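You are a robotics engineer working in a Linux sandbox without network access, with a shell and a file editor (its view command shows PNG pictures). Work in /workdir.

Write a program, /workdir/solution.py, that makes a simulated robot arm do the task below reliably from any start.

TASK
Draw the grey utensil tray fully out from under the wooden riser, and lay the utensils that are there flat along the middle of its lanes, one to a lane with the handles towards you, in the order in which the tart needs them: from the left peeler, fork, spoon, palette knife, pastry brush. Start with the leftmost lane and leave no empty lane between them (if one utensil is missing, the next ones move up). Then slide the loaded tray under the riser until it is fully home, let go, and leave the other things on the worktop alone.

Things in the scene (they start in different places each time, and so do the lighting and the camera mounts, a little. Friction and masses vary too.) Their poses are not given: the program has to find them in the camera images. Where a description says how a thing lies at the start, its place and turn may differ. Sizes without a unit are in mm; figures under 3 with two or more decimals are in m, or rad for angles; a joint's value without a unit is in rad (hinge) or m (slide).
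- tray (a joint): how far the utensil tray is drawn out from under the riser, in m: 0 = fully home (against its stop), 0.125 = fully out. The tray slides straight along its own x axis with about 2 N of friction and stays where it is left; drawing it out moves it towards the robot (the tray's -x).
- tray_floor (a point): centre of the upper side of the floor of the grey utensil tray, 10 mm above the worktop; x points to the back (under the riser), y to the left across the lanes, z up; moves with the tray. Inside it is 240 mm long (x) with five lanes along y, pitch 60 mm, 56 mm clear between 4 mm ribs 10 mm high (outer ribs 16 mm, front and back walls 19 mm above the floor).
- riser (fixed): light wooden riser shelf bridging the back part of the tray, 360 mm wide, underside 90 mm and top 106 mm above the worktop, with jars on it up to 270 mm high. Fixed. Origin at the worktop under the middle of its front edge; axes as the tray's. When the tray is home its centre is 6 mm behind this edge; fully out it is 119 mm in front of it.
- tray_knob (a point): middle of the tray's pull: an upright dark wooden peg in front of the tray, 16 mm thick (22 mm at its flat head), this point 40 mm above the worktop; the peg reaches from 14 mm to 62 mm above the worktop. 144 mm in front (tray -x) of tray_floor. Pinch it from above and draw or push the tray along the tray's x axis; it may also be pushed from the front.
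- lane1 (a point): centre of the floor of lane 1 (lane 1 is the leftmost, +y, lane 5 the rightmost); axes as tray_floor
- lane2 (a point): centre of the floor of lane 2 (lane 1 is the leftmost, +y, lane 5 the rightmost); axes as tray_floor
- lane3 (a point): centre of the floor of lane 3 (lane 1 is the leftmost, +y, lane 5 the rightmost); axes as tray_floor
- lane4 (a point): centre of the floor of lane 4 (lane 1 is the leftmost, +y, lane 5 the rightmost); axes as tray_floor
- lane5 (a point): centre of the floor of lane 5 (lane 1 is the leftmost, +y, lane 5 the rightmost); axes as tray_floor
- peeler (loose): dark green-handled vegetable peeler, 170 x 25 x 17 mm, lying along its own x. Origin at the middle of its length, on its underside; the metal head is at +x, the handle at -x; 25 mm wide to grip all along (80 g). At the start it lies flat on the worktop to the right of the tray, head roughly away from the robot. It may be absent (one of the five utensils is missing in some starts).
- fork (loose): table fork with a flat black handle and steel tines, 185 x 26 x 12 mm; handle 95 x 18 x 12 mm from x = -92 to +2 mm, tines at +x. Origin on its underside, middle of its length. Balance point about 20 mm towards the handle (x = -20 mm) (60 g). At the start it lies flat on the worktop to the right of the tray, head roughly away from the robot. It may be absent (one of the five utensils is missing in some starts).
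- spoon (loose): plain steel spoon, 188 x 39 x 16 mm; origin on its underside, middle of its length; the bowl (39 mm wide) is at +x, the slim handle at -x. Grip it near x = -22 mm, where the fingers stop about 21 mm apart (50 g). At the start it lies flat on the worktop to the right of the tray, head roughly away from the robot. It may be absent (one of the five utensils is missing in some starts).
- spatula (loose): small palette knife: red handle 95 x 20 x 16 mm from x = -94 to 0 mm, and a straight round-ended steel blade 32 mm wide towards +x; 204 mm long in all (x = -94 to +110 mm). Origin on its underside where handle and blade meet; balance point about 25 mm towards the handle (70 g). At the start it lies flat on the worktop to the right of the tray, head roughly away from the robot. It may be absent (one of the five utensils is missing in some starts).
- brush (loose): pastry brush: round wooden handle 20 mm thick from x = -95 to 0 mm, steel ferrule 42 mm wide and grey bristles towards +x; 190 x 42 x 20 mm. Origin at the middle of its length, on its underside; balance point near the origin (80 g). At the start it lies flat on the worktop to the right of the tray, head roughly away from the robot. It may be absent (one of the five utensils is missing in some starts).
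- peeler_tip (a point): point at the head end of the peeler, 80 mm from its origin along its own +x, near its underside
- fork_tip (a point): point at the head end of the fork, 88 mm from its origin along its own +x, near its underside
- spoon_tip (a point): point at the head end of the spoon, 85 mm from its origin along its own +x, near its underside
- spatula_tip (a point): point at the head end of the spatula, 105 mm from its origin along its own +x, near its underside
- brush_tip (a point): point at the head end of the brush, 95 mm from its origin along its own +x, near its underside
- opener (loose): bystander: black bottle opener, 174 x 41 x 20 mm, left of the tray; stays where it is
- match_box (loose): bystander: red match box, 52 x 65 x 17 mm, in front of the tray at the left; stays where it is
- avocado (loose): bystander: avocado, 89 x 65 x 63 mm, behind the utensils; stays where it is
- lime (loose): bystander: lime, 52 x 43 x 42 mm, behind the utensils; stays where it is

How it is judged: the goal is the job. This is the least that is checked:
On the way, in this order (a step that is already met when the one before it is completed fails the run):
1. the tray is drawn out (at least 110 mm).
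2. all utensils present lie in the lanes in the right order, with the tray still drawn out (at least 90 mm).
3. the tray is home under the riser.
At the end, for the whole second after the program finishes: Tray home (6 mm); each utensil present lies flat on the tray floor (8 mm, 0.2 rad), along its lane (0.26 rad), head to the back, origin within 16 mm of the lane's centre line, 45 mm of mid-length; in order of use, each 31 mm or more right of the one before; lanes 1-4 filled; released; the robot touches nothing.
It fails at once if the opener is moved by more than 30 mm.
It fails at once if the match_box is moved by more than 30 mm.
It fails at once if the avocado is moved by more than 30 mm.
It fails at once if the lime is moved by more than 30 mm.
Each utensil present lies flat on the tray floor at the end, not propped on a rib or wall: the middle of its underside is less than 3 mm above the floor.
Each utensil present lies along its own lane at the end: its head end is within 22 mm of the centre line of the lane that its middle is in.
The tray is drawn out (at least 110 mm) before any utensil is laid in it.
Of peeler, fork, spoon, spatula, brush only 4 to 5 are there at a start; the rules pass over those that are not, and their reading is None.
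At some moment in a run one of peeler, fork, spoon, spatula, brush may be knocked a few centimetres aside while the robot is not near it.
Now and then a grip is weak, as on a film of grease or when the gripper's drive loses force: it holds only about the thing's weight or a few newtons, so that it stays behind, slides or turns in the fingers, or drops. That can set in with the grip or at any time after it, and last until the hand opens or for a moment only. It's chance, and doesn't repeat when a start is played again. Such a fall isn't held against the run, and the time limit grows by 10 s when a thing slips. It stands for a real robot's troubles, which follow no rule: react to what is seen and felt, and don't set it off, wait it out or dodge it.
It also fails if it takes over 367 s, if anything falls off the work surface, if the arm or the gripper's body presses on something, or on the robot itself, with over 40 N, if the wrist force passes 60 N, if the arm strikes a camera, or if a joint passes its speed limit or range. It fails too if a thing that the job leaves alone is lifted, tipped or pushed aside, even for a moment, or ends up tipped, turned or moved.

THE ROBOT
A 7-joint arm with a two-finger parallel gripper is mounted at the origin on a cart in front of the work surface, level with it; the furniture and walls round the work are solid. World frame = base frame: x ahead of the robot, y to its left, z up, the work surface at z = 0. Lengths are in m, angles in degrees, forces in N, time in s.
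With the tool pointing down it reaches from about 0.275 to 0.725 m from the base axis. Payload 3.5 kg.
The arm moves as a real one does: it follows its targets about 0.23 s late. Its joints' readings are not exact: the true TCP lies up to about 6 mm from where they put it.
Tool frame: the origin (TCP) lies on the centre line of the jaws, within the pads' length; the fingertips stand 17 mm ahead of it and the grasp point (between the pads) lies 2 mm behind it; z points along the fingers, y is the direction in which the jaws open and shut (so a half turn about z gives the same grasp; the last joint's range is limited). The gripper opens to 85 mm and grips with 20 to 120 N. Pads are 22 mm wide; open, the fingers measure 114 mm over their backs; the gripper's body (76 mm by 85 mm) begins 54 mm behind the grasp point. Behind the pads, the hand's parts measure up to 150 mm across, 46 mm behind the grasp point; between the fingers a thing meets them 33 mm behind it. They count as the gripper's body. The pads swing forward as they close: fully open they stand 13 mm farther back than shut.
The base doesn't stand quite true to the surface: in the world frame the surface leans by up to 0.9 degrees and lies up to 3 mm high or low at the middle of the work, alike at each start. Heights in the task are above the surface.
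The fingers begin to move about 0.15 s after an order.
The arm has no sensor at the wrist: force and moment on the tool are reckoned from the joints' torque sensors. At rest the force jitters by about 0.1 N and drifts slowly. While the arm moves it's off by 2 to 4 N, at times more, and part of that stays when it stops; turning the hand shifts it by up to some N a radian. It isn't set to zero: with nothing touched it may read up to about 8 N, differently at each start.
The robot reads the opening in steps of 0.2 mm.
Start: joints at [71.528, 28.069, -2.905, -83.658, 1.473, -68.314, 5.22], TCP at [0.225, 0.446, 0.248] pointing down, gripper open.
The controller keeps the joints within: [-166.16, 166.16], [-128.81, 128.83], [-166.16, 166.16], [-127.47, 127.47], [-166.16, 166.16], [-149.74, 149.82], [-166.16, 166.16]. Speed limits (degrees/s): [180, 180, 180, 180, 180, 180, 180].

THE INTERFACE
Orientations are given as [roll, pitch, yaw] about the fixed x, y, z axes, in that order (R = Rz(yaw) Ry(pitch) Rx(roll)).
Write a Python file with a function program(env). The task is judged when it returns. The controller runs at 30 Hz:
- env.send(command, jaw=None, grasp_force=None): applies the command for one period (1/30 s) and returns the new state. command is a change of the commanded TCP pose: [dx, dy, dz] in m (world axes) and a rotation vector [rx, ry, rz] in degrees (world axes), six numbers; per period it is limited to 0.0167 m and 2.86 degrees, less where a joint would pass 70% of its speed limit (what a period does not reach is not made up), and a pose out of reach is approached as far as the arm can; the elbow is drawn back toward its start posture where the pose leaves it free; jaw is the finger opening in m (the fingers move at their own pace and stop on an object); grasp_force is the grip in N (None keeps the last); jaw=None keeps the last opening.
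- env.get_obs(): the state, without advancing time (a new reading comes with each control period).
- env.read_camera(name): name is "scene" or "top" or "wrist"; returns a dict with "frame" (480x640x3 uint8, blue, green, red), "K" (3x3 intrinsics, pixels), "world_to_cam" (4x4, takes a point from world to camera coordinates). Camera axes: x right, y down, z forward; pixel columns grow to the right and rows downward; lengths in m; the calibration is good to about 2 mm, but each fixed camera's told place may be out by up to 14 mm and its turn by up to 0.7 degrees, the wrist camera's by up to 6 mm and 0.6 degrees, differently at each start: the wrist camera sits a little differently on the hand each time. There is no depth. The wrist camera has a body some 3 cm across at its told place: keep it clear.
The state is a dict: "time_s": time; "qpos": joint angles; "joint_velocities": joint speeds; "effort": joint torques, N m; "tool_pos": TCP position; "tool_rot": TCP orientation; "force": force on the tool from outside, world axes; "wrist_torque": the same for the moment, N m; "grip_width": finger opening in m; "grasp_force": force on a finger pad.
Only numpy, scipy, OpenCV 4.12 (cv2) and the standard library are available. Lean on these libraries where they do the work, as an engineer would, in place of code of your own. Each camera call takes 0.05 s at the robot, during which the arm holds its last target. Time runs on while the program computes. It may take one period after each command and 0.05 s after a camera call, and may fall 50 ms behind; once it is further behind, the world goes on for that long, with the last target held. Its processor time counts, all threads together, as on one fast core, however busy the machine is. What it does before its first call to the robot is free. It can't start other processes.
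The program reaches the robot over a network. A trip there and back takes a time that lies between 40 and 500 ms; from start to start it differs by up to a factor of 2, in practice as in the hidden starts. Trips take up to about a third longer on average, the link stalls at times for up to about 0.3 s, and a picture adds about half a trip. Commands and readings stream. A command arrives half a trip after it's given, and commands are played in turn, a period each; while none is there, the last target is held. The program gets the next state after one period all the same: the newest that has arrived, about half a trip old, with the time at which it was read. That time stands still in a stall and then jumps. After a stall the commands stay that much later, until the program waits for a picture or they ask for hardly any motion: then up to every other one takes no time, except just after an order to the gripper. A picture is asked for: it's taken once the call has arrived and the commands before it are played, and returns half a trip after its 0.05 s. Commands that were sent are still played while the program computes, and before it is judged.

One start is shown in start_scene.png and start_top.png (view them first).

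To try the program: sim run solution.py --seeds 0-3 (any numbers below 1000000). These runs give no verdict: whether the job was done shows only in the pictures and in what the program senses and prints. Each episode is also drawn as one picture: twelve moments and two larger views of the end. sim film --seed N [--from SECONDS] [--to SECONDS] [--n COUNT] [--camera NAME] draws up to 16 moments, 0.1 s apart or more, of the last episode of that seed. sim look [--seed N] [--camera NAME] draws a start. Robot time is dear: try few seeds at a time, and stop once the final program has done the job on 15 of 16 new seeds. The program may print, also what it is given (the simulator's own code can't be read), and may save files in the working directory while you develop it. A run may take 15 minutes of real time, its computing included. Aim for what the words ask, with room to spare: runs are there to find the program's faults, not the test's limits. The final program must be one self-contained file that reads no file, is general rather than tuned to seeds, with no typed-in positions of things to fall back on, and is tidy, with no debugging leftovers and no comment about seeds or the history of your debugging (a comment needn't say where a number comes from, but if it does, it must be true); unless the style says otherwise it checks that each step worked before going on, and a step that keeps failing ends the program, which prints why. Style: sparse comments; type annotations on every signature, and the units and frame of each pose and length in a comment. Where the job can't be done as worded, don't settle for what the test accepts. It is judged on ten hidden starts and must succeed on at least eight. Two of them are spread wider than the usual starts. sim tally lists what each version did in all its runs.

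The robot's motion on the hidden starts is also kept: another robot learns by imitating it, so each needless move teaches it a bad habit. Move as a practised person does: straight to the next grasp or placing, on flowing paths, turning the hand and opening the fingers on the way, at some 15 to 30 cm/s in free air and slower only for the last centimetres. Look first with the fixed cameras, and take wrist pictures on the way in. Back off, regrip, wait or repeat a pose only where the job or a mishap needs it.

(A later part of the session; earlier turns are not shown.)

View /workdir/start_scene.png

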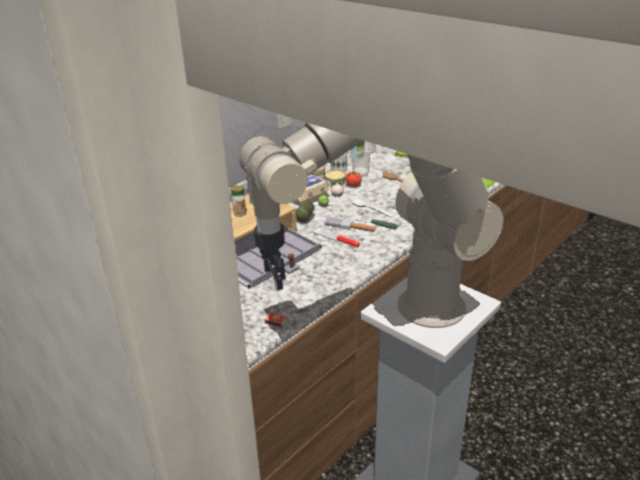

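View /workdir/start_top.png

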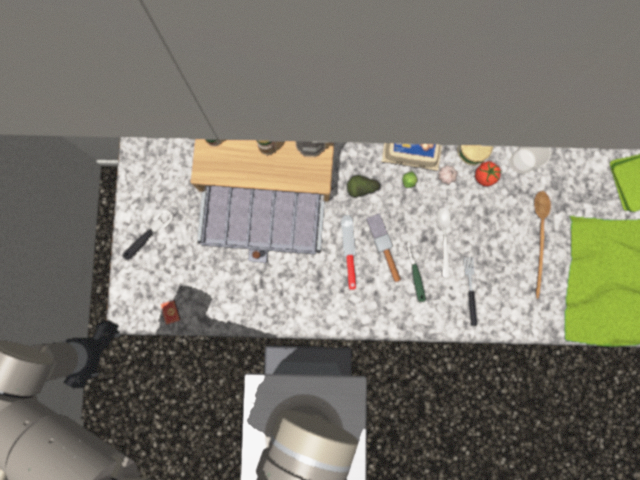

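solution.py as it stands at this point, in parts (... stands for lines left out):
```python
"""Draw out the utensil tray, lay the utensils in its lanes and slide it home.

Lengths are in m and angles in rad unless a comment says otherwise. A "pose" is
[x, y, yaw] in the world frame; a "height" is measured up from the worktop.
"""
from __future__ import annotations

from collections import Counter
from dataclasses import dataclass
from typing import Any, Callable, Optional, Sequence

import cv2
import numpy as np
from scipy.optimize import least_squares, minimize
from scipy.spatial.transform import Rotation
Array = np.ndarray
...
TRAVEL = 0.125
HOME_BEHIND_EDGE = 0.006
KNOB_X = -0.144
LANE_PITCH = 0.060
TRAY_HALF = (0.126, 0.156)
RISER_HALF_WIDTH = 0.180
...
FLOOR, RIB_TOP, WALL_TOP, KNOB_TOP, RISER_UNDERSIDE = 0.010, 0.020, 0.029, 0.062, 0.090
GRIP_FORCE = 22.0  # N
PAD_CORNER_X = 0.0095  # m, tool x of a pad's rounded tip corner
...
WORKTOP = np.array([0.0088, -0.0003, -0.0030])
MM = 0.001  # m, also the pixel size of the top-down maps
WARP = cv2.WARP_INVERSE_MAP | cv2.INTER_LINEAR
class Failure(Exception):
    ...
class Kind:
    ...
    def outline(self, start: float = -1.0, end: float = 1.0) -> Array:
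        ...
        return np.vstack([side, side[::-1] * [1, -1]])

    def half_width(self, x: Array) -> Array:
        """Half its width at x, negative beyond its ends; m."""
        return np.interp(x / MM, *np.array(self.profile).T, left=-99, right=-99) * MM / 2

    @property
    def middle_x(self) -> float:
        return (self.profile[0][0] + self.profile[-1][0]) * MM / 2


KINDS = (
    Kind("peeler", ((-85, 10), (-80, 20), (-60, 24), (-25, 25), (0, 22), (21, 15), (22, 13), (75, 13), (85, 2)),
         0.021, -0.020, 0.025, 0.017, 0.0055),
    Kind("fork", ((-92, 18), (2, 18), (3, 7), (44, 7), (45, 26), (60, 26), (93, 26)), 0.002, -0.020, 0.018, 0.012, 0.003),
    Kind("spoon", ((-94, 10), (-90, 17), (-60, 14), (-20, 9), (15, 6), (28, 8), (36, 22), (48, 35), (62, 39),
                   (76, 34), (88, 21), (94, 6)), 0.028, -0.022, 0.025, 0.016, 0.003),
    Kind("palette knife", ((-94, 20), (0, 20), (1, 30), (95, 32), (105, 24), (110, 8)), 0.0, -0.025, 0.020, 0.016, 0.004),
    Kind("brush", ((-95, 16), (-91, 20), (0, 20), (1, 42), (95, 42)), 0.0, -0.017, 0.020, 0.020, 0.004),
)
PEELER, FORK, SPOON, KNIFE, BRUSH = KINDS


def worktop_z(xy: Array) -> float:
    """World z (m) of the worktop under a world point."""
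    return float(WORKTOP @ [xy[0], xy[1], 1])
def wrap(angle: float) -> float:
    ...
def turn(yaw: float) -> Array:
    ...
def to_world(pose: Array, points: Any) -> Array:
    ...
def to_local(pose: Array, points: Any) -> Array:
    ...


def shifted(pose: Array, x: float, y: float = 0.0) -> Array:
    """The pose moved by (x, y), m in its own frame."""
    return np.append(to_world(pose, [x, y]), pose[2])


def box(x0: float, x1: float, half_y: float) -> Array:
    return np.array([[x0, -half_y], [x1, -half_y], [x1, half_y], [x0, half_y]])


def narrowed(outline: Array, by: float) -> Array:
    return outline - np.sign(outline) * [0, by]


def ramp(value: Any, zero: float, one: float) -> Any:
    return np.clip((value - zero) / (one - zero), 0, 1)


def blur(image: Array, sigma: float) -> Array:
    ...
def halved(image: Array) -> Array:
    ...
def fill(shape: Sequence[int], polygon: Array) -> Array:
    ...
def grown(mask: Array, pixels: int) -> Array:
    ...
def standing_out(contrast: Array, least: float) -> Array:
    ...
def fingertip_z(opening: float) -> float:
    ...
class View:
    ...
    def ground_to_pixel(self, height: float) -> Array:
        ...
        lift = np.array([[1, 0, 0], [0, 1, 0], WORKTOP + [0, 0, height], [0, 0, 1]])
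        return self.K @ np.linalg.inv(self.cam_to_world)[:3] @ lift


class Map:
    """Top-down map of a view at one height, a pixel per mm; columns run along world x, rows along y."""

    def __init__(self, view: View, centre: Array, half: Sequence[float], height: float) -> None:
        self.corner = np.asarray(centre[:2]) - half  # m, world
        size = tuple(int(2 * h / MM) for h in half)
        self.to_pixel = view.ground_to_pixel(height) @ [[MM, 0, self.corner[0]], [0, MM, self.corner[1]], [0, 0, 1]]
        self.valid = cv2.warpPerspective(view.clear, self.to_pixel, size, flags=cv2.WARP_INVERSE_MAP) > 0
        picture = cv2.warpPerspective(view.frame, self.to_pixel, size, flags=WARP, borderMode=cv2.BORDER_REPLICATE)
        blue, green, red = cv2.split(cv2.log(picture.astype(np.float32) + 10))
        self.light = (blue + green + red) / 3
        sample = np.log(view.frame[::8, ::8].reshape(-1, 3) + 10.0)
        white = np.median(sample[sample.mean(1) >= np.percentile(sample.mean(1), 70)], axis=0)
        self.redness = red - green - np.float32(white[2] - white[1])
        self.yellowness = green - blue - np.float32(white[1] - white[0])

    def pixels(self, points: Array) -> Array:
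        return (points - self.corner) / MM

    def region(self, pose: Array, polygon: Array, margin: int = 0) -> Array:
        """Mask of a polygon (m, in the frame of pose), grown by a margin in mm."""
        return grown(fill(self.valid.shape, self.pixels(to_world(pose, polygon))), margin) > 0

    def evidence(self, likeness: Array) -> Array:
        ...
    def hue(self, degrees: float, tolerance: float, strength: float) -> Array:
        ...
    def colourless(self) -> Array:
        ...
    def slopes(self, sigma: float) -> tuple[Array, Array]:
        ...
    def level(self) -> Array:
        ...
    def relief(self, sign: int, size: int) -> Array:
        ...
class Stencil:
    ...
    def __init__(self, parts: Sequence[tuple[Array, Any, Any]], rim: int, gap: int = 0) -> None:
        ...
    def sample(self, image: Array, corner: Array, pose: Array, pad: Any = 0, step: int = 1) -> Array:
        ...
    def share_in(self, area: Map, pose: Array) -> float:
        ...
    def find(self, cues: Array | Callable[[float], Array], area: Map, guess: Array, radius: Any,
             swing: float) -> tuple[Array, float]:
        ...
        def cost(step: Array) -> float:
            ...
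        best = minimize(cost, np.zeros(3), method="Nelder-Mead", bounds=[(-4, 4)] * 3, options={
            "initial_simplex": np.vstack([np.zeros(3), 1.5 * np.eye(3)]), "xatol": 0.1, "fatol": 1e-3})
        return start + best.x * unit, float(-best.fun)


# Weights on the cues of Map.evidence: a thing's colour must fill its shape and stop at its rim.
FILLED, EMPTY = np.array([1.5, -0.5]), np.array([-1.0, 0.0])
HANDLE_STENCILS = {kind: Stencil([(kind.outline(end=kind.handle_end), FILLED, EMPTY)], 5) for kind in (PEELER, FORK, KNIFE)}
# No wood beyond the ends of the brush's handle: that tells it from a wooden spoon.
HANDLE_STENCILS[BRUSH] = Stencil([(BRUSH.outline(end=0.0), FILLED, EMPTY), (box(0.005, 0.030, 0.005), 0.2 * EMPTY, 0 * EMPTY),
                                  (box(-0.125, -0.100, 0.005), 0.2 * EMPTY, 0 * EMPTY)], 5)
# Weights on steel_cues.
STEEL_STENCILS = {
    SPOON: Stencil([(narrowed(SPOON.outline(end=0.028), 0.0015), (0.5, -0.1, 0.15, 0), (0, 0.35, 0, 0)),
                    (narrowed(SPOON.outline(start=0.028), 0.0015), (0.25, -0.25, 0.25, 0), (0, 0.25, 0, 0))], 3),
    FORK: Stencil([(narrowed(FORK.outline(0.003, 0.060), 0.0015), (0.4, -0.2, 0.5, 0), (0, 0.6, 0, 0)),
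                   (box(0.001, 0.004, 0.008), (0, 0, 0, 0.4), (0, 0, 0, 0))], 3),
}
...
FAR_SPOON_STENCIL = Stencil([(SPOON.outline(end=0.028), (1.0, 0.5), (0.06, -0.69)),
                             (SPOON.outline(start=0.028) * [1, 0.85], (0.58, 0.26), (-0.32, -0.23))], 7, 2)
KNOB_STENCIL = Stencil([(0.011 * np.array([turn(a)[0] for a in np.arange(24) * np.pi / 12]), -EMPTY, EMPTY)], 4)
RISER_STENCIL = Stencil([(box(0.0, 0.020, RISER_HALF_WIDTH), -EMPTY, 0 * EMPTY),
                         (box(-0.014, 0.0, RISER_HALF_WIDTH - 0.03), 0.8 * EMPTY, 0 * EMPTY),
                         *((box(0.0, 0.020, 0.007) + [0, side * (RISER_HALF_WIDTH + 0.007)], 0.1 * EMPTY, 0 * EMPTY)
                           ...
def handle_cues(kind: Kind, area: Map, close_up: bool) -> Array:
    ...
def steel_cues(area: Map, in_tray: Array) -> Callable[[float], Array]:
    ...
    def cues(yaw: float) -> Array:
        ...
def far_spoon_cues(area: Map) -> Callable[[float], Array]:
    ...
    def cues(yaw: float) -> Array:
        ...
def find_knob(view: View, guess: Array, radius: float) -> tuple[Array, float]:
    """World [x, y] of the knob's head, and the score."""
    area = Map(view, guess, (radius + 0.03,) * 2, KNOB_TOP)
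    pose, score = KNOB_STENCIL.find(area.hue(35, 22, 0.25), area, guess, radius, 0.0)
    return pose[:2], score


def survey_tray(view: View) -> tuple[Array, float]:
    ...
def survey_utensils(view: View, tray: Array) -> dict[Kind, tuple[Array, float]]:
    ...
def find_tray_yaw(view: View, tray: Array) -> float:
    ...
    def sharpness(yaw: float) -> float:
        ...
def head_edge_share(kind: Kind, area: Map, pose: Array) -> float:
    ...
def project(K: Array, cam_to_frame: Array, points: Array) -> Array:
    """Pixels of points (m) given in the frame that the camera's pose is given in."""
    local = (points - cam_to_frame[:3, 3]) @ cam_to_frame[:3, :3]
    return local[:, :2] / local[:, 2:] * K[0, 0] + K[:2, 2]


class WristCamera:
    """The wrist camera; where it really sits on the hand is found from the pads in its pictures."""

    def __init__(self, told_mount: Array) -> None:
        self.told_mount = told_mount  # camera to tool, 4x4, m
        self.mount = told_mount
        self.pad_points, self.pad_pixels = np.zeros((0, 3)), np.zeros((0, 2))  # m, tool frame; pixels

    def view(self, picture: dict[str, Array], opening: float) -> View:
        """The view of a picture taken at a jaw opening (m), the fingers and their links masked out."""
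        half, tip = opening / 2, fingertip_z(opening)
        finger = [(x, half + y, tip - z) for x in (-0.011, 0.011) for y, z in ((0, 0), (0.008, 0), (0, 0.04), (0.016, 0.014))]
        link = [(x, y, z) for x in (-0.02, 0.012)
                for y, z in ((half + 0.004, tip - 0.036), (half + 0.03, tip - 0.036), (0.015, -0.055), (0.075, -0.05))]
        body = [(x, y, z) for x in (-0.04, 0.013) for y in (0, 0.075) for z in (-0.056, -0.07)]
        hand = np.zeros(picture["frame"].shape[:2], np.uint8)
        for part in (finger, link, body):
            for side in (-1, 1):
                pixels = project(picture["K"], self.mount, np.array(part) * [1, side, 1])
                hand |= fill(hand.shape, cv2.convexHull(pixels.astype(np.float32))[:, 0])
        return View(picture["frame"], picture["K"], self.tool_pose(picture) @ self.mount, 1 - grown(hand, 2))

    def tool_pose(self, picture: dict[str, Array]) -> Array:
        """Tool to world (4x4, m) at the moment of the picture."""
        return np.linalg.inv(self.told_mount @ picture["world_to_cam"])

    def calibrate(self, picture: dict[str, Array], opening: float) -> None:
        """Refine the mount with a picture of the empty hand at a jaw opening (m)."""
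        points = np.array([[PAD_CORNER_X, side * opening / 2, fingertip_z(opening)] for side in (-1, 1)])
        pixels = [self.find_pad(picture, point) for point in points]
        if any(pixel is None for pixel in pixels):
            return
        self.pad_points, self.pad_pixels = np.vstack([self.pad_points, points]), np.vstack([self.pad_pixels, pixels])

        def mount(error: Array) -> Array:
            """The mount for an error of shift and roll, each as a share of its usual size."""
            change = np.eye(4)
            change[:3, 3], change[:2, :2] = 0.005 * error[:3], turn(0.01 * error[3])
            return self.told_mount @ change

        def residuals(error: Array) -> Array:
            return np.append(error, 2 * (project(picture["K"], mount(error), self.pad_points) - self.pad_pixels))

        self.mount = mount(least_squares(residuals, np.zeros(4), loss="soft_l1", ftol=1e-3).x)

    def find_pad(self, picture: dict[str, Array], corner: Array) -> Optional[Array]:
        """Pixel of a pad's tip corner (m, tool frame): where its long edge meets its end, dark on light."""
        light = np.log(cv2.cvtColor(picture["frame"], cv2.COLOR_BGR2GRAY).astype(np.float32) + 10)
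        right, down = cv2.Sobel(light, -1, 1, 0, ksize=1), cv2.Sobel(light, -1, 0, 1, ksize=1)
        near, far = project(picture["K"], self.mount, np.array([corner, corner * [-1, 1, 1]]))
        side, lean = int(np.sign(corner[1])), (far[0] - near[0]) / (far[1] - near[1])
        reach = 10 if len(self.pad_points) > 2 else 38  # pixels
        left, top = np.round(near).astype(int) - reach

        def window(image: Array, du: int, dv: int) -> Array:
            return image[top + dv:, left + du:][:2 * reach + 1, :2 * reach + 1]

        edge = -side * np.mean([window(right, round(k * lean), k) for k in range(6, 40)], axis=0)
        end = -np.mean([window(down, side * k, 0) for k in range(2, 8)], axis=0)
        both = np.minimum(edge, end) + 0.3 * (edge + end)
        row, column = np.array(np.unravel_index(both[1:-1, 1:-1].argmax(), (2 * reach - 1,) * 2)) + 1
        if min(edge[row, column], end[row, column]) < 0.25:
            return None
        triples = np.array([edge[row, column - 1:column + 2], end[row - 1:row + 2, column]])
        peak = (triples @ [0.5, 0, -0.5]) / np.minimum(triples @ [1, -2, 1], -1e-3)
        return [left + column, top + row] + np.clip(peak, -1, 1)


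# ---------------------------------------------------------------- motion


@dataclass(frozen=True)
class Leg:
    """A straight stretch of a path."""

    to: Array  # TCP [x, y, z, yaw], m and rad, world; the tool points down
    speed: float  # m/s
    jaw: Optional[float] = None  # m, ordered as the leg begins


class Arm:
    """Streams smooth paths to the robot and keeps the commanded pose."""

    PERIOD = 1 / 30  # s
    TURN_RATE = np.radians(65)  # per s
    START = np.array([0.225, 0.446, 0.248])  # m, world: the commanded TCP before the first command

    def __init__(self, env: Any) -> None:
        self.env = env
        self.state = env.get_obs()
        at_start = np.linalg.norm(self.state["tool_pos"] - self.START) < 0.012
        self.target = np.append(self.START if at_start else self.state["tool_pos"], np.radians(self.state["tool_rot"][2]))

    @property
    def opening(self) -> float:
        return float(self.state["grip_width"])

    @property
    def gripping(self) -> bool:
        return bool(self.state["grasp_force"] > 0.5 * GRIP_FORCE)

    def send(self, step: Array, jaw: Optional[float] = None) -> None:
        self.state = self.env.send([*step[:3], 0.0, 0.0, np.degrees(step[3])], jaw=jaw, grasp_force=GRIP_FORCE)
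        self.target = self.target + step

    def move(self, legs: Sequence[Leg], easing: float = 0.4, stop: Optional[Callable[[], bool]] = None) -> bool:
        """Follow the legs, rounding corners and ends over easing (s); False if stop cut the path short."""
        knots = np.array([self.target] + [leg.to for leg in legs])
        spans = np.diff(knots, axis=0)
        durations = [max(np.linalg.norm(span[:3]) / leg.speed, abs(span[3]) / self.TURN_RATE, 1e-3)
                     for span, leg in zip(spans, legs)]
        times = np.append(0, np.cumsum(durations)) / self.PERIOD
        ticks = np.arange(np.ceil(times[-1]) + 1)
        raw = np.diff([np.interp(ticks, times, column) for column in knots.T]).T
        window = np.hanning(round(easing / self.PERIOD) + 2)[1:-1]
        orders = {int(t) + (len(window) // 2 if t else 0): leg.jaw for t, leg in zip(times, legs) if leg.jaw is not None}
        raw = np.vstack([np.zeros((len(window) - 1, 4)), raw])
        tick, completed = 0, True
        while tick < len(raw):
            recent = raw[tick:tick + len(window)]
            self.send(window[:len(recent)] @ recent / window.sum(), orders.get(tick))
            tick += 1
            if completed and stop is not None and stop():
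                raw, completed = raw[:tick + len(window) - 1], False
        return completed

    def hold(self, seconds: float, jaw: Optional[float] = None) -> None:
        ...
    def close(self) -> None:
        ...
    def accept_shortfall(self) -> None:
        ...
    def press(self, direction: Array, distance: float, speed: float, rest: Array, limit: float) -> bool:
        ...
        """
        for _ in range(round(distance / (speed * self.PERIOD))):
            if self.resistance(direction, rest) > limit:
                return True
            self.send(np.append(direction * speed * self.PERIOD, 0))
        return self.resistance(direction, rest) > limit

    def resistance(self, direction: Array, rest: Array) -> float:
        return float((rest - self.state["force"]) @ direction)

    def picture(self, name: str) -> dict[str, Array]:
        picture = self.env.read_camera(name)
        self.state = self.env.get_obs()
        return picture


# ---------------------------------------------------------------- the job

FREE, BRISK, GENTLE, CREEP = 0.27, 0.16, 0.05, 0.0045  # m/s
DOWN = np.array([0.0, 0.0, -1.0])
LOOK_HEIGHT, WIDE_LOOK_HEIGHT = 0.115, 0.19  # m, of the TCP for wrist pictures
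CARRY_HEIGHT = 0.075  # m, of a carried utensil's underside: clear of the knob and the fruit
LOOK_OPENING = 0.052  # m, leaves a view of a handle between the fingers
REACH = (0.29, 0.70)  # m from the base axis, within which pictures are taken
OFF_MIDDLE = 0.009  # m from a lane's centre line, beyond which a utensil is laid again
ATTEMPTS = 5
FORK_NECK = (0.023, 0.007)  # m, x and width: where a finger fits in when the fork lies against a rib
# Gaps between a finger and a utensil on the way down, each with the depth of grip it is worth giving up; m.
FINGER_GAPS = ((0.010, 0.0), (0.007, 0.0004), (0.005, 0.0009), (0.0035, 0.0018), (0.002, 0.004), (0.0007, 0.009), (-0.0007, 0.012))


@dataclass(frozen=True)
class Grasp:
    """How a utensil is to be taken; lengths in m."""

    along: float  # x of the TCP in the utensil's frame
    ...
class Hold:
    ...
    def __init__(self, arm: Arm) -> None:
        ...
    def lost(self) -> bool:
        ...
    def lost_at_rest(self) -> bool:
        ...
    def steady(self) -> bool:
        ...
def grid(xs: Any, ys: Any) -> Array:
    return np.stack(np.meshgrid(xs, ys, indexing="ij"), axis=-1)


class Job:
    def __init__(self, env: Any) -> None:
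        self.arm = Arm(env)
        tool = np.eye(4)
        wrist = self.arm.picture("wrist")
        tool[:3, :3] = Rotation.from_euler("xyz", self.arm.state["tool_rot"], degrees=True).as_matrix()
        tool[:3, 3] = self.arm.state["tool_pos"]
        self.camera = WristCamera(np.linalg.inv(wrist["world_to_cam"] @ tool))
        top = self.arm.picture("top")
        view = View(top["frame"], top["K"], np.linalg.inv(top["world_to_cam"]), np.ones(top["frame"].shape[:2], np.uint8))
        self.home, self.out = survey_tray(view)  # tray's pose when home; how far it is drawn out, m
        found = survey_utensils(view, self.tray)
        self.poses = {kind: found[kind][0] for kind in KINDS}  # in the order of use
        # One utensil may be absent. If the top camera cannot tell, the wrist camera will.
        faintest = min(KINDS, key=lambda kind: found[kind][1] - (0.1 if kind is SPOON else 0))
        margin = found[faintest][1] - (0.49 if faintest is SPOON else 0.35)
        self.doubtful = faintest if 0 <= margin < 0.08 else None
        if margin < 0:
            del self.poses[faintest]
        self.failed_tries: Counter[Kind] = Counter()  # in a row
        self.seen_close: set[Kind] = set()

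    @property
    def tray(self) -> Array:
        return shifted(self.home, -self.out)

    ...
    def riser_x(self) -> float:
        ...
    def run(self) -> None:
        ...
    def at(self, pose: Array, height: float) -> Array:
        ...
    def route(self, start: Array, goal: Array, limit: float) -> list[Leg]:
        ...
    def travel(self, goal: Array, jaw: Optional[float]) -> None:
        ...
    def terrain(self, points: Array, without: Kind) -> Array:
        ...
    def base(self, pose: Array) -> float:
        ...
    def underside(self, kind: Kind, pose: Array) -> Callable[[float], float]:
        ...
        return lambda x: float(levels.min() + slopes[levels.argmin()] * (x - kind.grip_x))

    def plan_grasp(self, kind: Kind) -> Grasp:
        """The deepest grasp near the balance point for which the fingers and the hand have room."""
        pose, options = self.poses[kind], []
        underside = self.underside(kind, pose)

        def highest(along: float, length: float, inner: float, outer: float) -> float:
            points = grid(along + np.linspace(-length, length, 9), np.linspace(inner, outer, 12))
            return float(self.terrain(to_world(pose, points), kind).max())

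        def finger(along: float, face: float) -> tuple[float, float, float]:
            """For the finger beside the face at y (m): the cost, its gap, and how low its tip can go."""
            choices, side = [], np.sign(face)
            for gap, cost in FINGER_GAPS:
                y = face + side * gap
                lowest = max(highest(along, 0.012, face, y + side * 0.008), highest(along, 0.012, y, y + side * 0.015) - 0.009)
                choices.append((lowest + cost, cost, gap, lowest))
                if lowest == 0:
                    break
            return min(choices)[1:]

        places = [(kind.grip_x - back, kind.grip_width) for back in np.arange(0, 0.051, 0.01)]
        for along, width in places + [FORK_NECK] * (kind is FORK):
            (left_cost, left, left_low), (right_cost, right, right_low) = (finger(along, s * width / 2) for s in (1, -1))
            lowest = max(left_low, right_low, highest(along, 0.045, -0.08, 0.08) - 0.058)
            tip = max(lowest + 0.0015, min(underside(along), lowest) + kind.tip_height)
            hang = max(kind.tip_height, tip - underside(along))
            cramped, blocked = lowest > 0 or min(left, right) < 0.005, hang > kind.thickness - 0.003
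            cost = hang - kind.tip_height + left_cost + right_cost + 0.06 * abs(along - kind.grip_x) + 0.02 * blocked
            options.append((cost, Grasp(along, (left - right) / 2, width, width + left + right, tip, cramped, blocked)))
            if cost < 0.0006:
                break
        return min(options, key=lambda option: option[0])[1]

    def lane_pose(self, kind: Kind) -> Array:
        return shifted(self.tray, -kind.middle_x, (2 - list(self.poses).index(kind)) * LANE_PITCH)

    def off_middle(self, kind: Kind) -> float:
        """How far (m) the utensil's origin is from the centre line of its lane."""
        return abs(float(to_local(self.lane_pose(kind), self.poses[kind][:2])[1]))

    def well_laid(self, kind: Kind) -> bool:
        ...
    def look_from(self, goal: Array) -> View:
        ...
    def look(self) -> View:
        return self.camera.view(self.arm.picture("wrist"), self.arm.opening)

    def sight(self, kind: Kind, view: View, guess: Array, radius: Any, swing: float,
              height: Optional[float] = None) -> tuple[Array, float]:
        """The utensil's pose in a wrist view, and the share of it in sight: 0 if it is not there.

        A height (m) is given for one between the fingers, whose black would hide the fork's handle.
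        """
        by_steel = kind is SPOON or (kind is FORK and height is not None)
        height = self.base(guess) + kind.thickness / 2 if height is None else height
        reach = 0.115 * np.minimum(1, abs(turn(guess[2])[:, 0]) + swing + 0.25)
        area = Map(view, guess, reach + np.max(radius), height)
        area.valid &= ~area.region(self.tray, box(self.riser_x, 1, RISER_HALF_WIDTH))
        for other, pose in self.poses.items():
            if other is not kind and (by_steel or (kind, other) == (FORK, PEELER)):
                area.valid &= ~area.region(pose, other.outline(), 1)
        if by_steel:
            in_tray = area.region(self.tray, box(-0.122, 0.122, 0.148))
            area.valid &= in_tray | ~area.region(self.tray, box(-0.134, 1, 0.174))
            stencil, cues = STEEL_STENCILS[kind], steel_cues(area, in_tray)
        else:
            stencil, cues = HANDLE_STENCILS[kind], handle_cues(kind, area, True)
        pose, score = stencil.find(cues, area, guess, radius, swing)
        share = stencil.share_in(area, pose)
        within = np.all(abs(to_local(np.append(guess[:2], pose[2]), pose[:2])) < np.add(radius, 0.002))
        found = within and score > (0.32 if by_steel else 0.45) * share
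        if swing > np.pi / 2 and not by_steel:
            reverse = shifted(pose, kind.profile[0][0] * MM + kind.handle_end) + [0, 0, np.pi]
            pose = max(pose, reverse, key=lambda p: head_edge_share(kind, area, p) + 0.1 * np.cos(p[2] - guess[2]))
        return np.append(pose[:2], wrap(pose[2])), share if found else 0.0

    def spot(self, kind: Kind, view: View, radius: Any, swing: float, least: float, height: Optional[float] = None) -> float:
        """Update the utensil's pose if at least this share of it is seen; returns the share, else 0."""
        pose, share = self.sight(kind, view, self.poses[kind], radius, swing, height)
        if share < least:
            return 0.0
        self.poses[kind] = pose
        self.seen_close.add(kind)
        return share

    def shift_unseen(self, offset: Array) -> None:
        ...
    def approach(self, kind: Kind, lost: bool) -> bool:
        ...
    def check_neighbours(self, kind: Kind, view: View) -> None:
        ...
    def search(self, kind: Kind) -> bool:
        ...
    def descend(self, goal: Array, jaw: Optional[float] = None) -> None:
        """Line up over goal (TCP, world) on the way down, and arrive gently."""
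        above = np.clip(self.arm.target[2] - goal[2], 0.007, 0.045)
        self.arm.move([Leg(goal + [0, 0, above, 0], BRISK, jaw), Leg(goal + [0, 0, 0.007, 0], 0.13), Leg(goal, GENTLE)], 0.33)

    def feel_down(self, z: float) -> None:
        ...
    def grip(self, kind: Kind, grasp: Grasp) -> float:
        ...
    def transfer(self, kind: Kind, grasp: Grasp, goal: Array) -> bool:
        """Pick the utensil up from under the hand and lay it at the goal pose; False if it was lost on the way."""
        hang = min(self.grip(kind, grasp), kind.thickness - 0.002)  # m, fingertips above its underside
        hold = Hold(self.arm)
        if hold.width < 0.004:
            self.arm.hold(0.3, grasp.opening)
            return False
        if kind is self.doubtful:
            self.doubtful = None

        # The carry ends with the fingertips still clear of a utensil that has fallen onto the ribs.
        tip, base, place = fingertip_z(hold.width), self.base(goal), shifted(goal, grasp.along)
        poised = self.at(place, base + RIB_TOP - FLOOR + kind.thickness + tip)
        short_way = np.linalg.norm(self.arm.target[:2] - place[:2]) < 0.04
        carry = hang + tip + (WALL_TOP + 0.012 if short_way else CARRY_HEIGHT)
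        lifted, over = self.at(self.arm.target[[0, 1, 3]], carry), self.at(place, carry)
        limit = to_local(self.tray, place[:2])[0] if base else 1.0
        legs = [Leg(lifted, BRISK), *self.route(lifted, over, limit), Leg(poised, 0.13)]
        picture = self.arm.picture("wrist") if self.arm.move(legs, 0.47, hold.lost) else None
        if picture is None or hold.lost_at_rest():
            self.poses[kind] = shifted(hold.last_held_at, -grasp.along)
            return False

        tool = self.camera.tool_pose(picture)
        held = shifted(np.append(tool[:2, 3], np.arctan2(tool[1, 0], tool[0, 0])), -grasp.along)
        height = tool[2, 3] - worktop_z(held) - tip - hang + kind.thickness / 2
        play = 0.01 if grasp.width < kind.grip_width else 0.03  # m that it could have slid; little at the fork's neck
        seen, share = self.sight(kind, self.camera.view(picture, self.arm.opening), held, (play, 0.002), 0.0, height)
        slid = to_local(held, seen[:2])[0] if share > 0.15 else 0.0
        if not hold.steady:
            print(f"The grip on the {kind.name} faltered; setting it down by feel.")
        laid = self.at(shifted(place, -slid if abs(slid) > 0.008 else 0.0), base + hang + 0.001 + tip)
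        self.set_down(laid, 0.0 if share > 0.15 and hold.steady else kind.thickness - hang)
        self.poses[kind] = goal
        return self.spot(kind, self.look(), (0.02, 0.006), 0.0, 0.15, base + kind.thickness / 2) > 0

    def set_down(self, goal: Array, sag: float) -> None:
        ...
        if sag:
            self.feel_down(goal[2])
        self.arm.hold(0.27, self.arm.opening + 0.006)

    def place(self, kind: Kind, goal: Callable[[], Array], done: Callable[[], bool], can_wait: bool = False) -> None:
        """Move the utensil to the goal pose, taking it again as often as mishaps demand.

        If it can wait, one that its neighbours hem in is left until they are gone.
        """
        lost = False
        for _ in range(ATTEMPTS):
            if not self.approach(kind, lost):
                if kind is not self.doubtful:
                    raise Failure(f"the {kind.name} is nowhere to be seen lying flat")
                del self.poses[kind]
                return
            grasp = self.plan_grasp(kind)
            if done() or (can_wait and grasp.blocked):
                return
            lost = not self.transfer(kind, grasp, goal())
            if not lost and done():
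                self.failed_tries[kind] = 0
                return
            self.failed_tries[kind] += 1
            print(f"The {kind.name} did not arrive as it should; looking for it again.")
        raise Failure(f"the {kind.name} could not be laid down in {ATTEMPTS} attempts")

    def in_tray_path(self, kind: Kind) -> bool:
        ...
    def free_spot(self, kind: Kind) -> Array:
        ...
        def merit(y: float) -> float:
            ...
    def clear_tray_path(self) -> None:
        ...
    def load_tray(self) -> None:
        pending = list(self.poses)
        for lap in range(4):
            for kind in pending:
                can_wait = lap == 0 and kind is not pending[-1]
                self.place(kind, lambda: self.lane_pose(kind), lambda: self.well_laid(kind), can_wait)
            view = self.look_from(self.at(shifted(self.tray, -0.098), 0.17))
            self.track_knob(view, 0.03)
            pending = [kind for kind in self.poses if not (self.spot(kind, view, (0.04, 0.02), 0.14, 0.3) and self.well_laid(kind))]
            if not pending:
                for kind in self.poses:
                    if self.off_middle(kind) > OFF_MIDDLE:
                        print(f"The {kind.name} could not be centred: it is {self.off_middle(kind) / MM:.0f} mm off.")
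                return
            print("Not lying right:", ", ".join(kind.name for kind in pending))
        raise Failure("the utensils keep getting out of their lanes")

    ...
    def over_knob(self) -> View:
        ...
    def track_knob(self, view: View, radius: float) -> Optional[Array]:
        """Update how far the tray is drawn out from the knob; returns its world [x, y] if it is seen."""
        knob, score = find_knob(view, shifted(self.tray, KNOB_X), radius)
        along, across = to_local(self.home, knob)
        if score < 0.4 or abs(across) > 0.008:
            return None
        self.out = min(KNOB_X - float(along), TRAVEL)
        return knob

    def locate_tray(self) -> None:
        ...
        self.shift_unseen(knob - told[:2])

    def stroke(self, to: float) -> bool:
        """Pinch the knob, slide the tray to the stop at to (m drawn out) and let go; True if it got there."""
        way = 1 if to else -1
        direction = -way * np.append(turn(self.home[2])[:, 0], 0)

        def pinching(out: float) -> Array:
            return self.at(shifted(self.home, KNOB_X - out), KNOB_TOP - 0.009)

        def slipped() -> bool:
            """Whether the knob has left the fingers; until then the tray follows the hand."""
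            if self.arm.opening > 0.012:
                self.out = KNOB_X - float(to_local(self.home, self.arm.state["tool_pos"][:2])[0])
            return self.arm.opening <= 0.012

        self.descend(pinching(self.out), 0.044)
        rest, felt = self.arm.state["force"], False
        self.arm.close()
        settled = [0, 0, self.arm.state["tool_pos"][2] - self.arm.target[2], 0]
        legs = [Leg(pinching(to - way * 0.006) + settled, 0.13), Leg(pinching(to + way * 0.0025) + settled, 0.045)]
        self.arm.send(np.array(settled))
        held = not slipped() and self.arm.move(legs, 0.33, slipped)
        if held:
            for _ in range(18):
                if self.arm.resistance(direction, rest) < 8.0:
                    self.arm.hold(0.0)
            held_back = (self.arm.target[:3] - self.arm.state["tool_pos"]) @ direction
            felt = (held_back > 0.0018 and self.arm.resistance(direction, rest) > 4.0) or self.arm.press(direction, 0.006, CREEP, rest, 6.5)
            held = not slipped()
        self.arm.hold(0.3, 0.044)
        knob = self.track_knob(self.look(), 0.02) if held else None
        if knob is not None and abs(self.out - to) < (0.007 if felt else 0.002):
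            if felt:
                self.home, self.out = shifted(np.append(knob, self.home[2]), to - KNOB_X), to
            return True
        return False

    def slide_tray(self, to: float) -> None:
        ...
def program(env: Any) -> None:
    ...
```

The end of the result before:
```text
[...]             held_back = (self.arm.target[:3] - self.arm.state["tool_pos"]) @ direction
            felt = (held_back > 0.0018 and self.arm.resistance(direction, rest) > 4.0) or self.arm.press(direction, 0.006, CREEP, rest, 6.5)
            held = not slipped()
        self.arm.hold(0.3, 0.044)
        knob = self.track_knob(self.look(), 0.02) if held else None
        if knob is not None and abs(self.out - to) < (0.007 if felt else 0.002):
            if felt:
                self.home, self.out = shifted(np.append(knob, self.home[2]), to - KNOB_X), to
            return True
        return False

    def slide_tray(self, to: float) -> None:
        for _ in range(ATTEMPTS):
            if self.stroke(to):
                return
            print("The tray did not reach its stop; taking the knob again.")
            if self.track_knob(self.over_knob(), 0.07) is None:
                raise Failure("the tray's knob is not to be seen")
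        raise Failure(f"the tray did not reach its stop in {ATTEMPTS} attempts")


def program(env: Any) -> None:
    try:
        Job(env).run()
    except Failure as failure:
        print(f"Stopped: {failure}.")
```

```bash
cd /workdir && python3 - <<'E'
def edit(f,pairs):
    s=open(f).read()
    for a,b in pairs:
        assert s.count(a)==1,a
        s=s.replace(a,b)
    open(f,'w').write(s)
edit('part1.py',[
('''Lengths are in m and angles in rad unless a comment says otherwise. A "pose" is
[x, y, yaw] in the world frame; a "height" is measured up from the worktop.
''','''Lengths are in m and angles in rad unless a comment says otherwise. A "pose" is
[x, y, yaw] in the world frame; a "TCP" is [x, y, z, yaw] in the world frame with
the tool pointing down; a "height" is measured up from the worktop.
'''),
('''    Kind("fork", ((-92, 18), (2, 18), (3, 7), (44, 7), (45, 26), (60, 26), (93, 26)), 0.002,''','''    Kind("fork", ((-92, 18), (2, 18), (3, 7), (44, 7), (45, 26), (60, 26), (93, 26)),
         0.002,'''),
('''(76, 34), (88, 21), (94, 6)), 0.028,''','''(76, 34), (88, 21), (94, 6)),
         0.028,'''),
('''(105, 24), (110, 8)), 0.0,''','''(105, 24), (110, 8)),
         0.0,'''),
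('''(1, 42), (95, 42)), 0.0,''','''(1, 42), (95, 42)),
         0.0,'''),
('''FILLED, EMPTY)], 5) for kind in (PEELER, FORK, KNIFE)}''','''FILLED, EMPTY)], 5)
                   for kind in (PEELER, FORK, KNIFE)}'''),
('''FILLED, EMPTY), (box(0.005, 0.030, 0.005)''','''FILLED, EMPTY),
                                  (box(0.005, 0.030, 0.005)'''),
('''def box(x0: float, x1: float, half_y: float) -> Array:
''','''def box(x0: float, x1: float, half_y: float) -> Array:
    """Corners (m) of a rectangle about the x axis of whichever frame it is used in."""
'''),
('''def narrowed(outline: Array, by: float) -> Array:
''','''def narrowed(outline: Array, by: float) -> Array:
    """An outline with each side moved in; m, own frame."""
'''),
('''height: float) -> None:
        self.corner = np.asarray''','''height: float) -> None:
        """The map reaches half (m, along world x and y) either way from centre (m, world)."""
        self.corner = np.asarray'''),
('''    def pixels(self, points: Array) -> Array:
''','''    def pixels(self, points: Array) -> Array:
        """Map pixels of world points (m)."""
'''),
('''    def middle_x(self) -> float:
''','''    def middle_x(self) -> float:
        """Own x (m) of the middle of its length."""
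'''),
('''"""World [x, y] of the knob's head, and the score."""''','''"""World [x, y] (m) of the knob's head within radius (m) of the guessed pose, and the score."""'''),
])
edit('part2.py',[
('''        finger = [(x, half + y, tip - z) for x in (-0.011, 0.011) for y, z in''','''        # Corners of the hand's parts on one side; m, tool frame.
        finger = [(x, half + y, tip - z) for x in (-0.011, 0.011)
                  for y, z in'''),
('''        self.target = np.append(self.START if at_start else self.state["tool_pos"], np.radians(self.state["tool_rot"][2]))''',
'''        position = self.START if at_start else self.state["tool_pos"]
        self.target = np.append(position, np.radians(self.state["tool_rot"][2]))  # commanded TCP'''),
('''        orders = {int(t) + (len(window) // 2 if t else 0): leg.jaw for t, leg in zip(times, legs) if leg.jaw is not None}''',
'''        orders = {int(t) + (len(window) // 2 if t else 0): leg.jaw
                  for t, leg in zip(times, legs) if leg.jaw is not None}'''),
('''    def opening(self) -> float:
''','''    def opening(self) -> float:
        """Between the fingers, m."""
'''),
('''    def send(self, step: Array, jaw: Optional[float] = None) -> None:
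''','''    def send(self, step: Array, jaw: Optional[float] = None) -> None:
        """One period's change of the TCP (m and rad, world), and a jaw opening (m) if there is a new one."""
'''),
('''    def resistance(self, direction: Array, rest: Array) -> float:
''','''    def resistance(self, direction: Array, rest: Array) -> float:
        """The force (N) against a world direction, beyond the reading at rest."""
'''),
])
edit('part3.py',[
('''(0.0035, 0.0018), (0.002, 0.004), (0.0007''','''(0.0035, 0.0018),
               (0.002, 0.004), (0.0007'''),
('''        view = View(top["frame"], top["K"], np.linalg.inv(top["world_to_cam"]), np.ones(top["frame"].shape[:2], np.uint8))
''','''        everywhere = np.ones(top["frame"].shape[:2], np.uint8)
        view = View(top["frame"], top["K"], np.linalg.inv(top["world_to_cam"]), everywhere)
'''),
('''                lowest = max(highest(along, 0.012, face, y + side * 0.008), highest(along, 0.012, y, y + side * 0.015) - 0.009)
''','''                lowest = max(highest(along, 0.012, face, y + side * 0.008),
                             highest(along, 0.012, y, y + side * 0.015) - 0.009)
'''),
('''            (left_cost, left, left_low), (right_cost, right, right_low) = (finger(along, s * width / 2) for s in (1, -1))
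''','''            left_cost, left, left_low = finger(along, width / 2)
            right_cost, right, right_low = finger(along, -width / 2)
'''),
('''outer: float) -> float:
''','''outer: float) -> float:
            """The greatest height under a patch; m, the utensil's frame."""
'''),
('''swing: float, least: float, height: Optional[float] = None) -> float:''','''swing: float, least: float,
             height: Optional[float] = None) -> float:'''),
('''        self.arm.move([Leg(goal + [0, 0, above, 0], BRISK, jaw), Leg(goal + [0, 0, 0.007, 0], 0.13), Leg(goal, GENTLE)], 0.33)
''','''        legs = [Leg(goal + [0, 0, above, 0], BRISK, jaw), Leg(goal + [0, 0, 0.007, 0], STEADY), Leg(goal, GENTLE)]
        self.arm.move(legs, 0.33)
'''),
('FREE, BRISK, GENTLE, CREEP = 0.27, 0.16, 0.05,','FREE, BRISK, STEADY, GENTLE, CREEP = 0.27, 0.16, 0.13, 0.05,'),
('Leg(poised, 0.13)','Leg(poised, STEADY)'),
('''settled, 0.13), Leg(pinching(to + way * 0.0025) + settled, 0.045)]''','''settled, STEADY),
                Leg(pinching(to + way * 0.0025) + settled, 0.045)]'''),
('''            pending = [kind for kind in self.poses if not (self.spot''','''            pending = [kind for kind in self.poses
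                       if not (self.spot'''),
('''            felt = (held_back > 0.0018 and self.arm.resistance(direction, rest) > 4.0) or self.arm.press(direction, 0.006, CREEP, rest, 6.5)
''','''            felt = held_back > 0.0018 and self.arm.resistance(direction, rest) > 4.0
            felt = felt or self.arm.press(direction, 0.006, CREEP, rest, 6.5)
'''),
('''            if done() or (can_wait and grasp.blocked):''','''            if done() or (can_wait and grasp.blocked and not self.base(self.poses[kind])):'''),
('''one that its neighbours hem in is left''','''one that its neighbours hem in on the worktop is left'''),
('''    def tray(self) -> Array:
''','''    def tray(self) -> Array:
        """The tray's pose now."""
'''),
('''    def lane_pose(self, kind: Kind) -> Array:
''','''    def lane_pose(self, kind: Kind) -> Array:
        """The pose that puts the utensil in the middle of its lane."""
'''),
('''        A height (m) is given for one between''','''        It is sought within radius (m) and swing (rad) of the guessed pose.
        A height (m) is given for one between'''),
('''        def pinching(out: float) -> Array:
''','''        def pinching(out: float) -> Array:
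            """The TCP on the knob with the tray drawn out this far (m)."""
'''),
('''from the knob; returns its world [x, y] if it is seen."""''','''from the knob; returns its world [x, y] (m) if it is seen."""'''),
('''        rest, felt = self.arm.state["force"], False
''','''        rest, felt = self.arm.state["force"], False  # N, world; whether the stop was felt
'''),
('''        parts = (
''','''        parts = (  # height, and where in the tray's frame; m
'''),
])
E
cat part1.py part2.py part3.py | grep -v '# DEV' > solution.py; awk 'length>120{print FNR": "length}' solution.py
python3 - <<'E'
import ast
src=open('/workdir/solution.py').read();t=ast.parse(src)
names=[n.id for n in ast.walk(t) if isinstance(n,ast.Name) and isinstance(n.ctx,ast.Load)]+[n.attr for n in ast.walk(t) if isinstance(n,ast.Attribute)]
for n in ast.walk(t):
    if isinstance(n,ast.FunctionDef):
        if n.returns is None or any(a.annotation is None and a.arg!='self' for a in n.args.args):print('annot',n.name)
        if n.name not in names and n.name not in('program','__init__'):print('unused',n.name)
        loads={m.id for m in ast.walk(n) if isinstance(m,ast.Name) and isinstance(m.ctx,ast.Load)}
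        for m in ast.walk(n):
            if isinstance(m,ast.Name) and isinstance(m.ctx,ast.Store) and m.id not in loads and m.id!='_':print('unusedvar',n.name,m.id)
for n in t.body:
    if isinstance(n,ast.Assign):
        for m in ast.walk(n.targets[0]):
            if isinstance(m,ast.Name) and m.id not in names:print('const',m.id)
E
sim run solution.py --seeds 1000-1003
```

```text
seed 1000: ran (61.81 s, 1.46 s of it while the program computed)
  peaks (forces smoothed over 0.04 s; joint_speed as a share of its limit): {'wrist_N': 21.0, 'joint_speed': 0.22}
  printed:
    Done: peeler, fork, spoon, palette knife, brush laid in the tray, and the tray is home.
seed 1001: ran (64.31 s, 0.99 s of it while the program computed)
  peaks (forces smoothed over 0.04 s; joint_speed as a share of its limit): {'wrist_N': 25.76, 'joint_speed': 0.21}
  printed:
    Done: peeler, fork, spoon, palette knife, brush laid in the tray, and the tray is home.
seed 1002: ran (79.25 s, 1.87 s of it while the program computed)
  peaks (forces smoothed over 0.04 s; joint_speed as a share of its limit): {'wrist_N': 33.78, 'joint_speed': 0.25}
  printed:
    The fork did not arrive as it should; looking for it again.
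    Not lying right: peeler
    Done: peeler, fork, spoon, palette knife, brush laid in the tray, and the tray is home.
seed 1003: ran (30.14 s, 1.44 s of it while the program computed)
  peaks (forces smoothed over 0.04 s; joint_speed as a share of its limit): {'wrist_N': 20.04, 'joint_speed': 0.24}
  printed:
    Stopped: the fork is nowhere to be seen lying flat.
seed 1000 drawn, picture: /workdir/pics/film_36_1000.png
seed 1001 drawn, picture: /workdir/pics/film_36_1001.png
seed 1002 drawn, picture: /workdir/pics/film_36_1002.png
seed 1003 drawn, picture: /workdir/pics/film_36_1003.png
4 run
```

View /workdir/pics/film_36_1003.png

```bash
cd /workdir && sim film --seed 1003 --from 17 --to 30 --n 16 --camera wrist; cat > ends.py <<'E'
import sys,cv2,glob,os,numpy as np
o=[]
for s in sys.argv[1:]:
    im=cv2.imread(max(glob.glob(f'pics/film_*_{s}.png'),key=os.path.getmtime))[675:]
    im=np.hstack([im[:300,:600],im[90:390,680:1180]]);cv2.putText(im,s,(5,290),0,1,(0,255,0),2);o.append(im)
if len(o)%2:o.append(o[0]*0)
cv2.imwrite('m.png',np.vstack([np.hstack(o[i:i+2]) for i in range(0,len(o),2)]))
E
python3 ends.py 1000 1001 1002; ls -t pics | head -1
```

View /workdir/m.png

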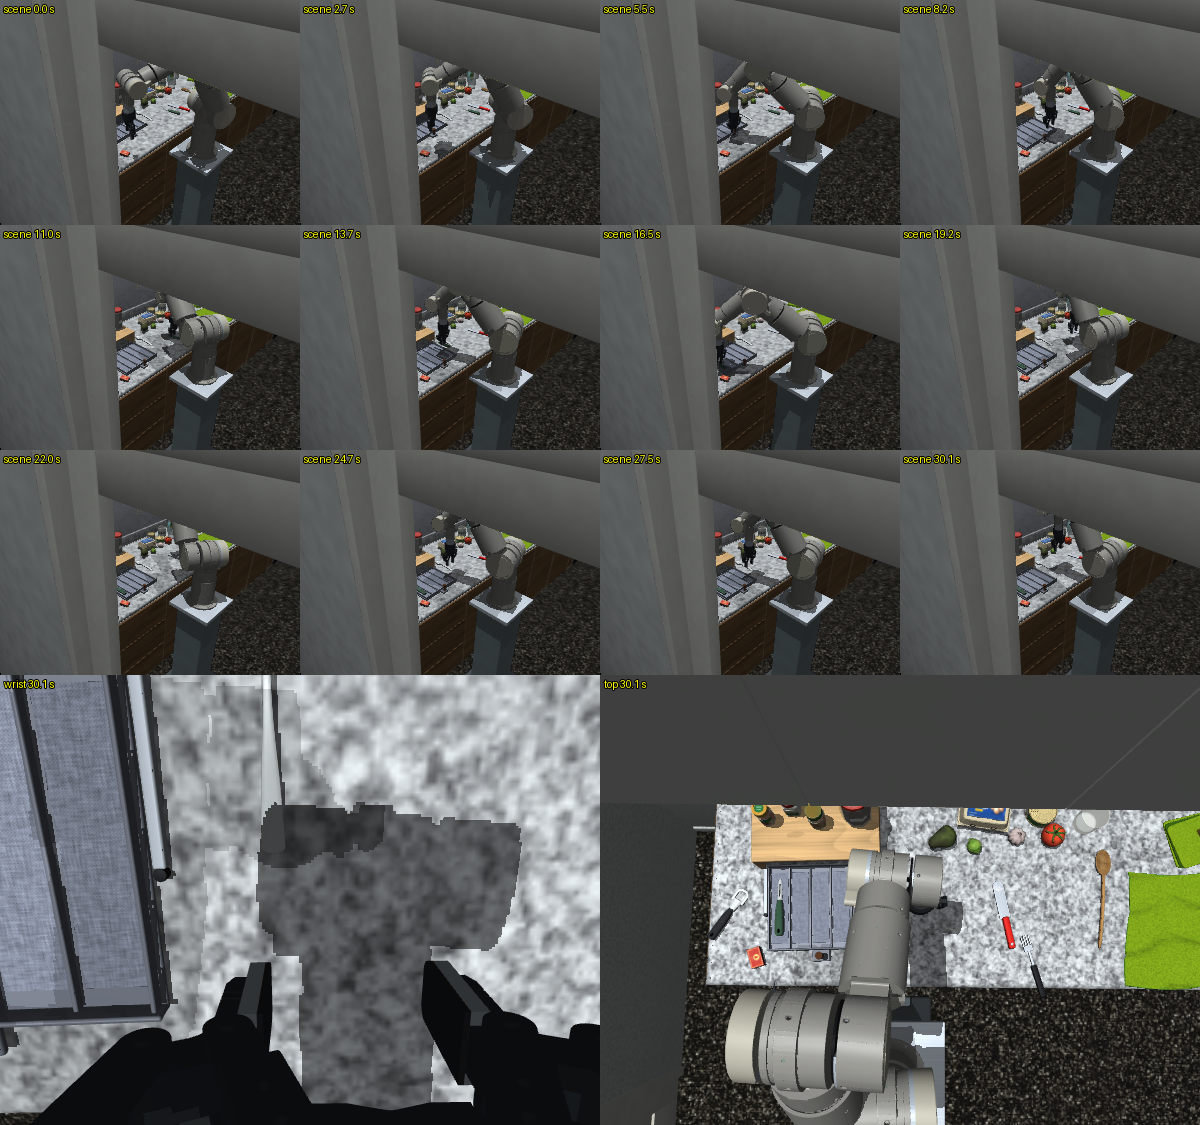

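```text
picture: /workdir/pics/part_3_1003.png
part_3_1003.png
```

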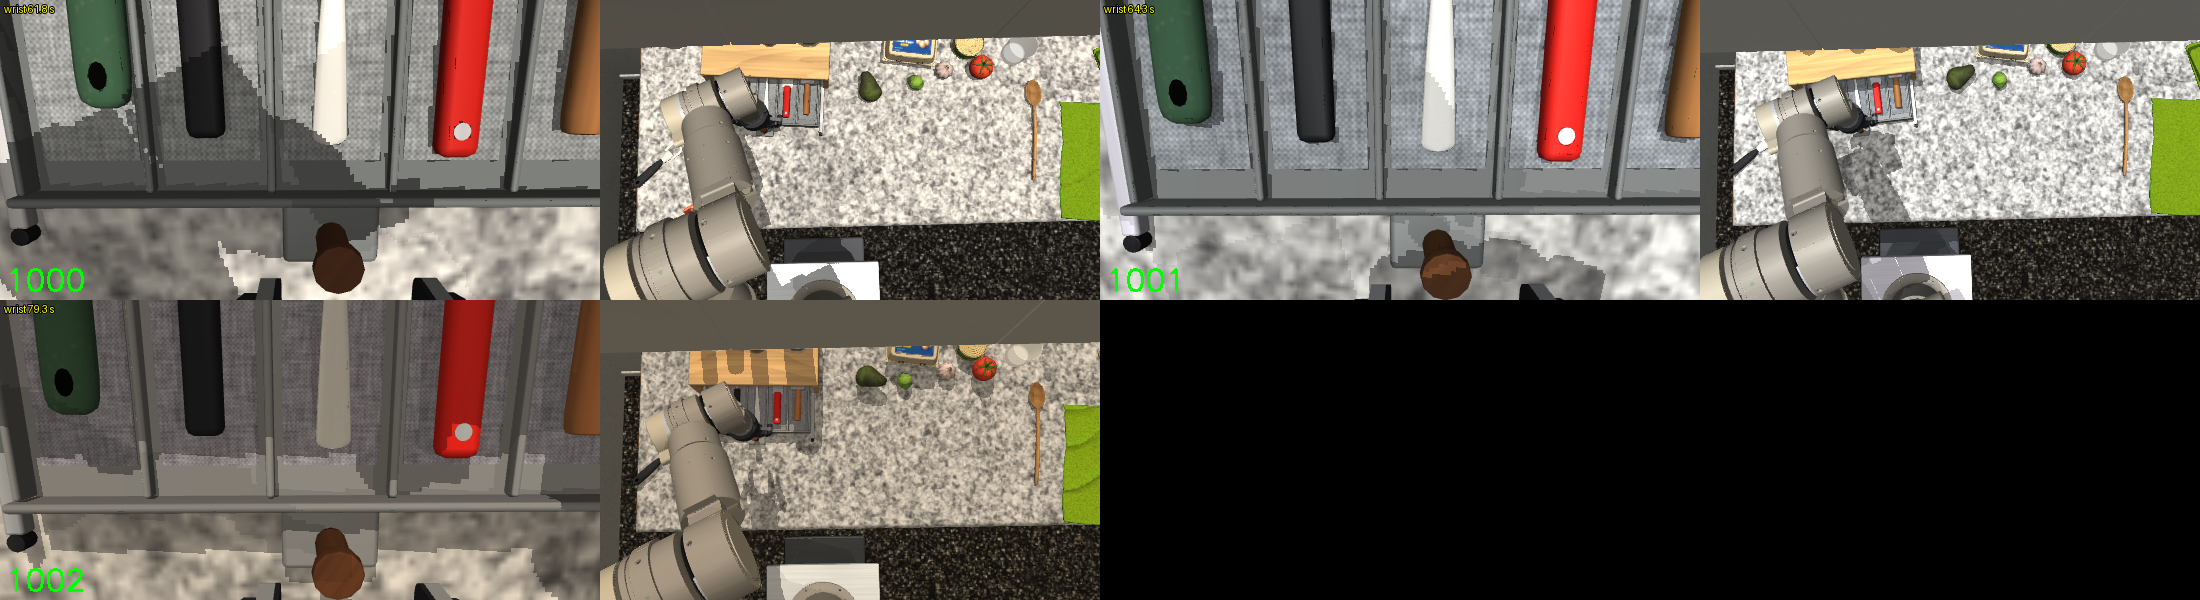

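View /workdir/pics/part_3_1003.png

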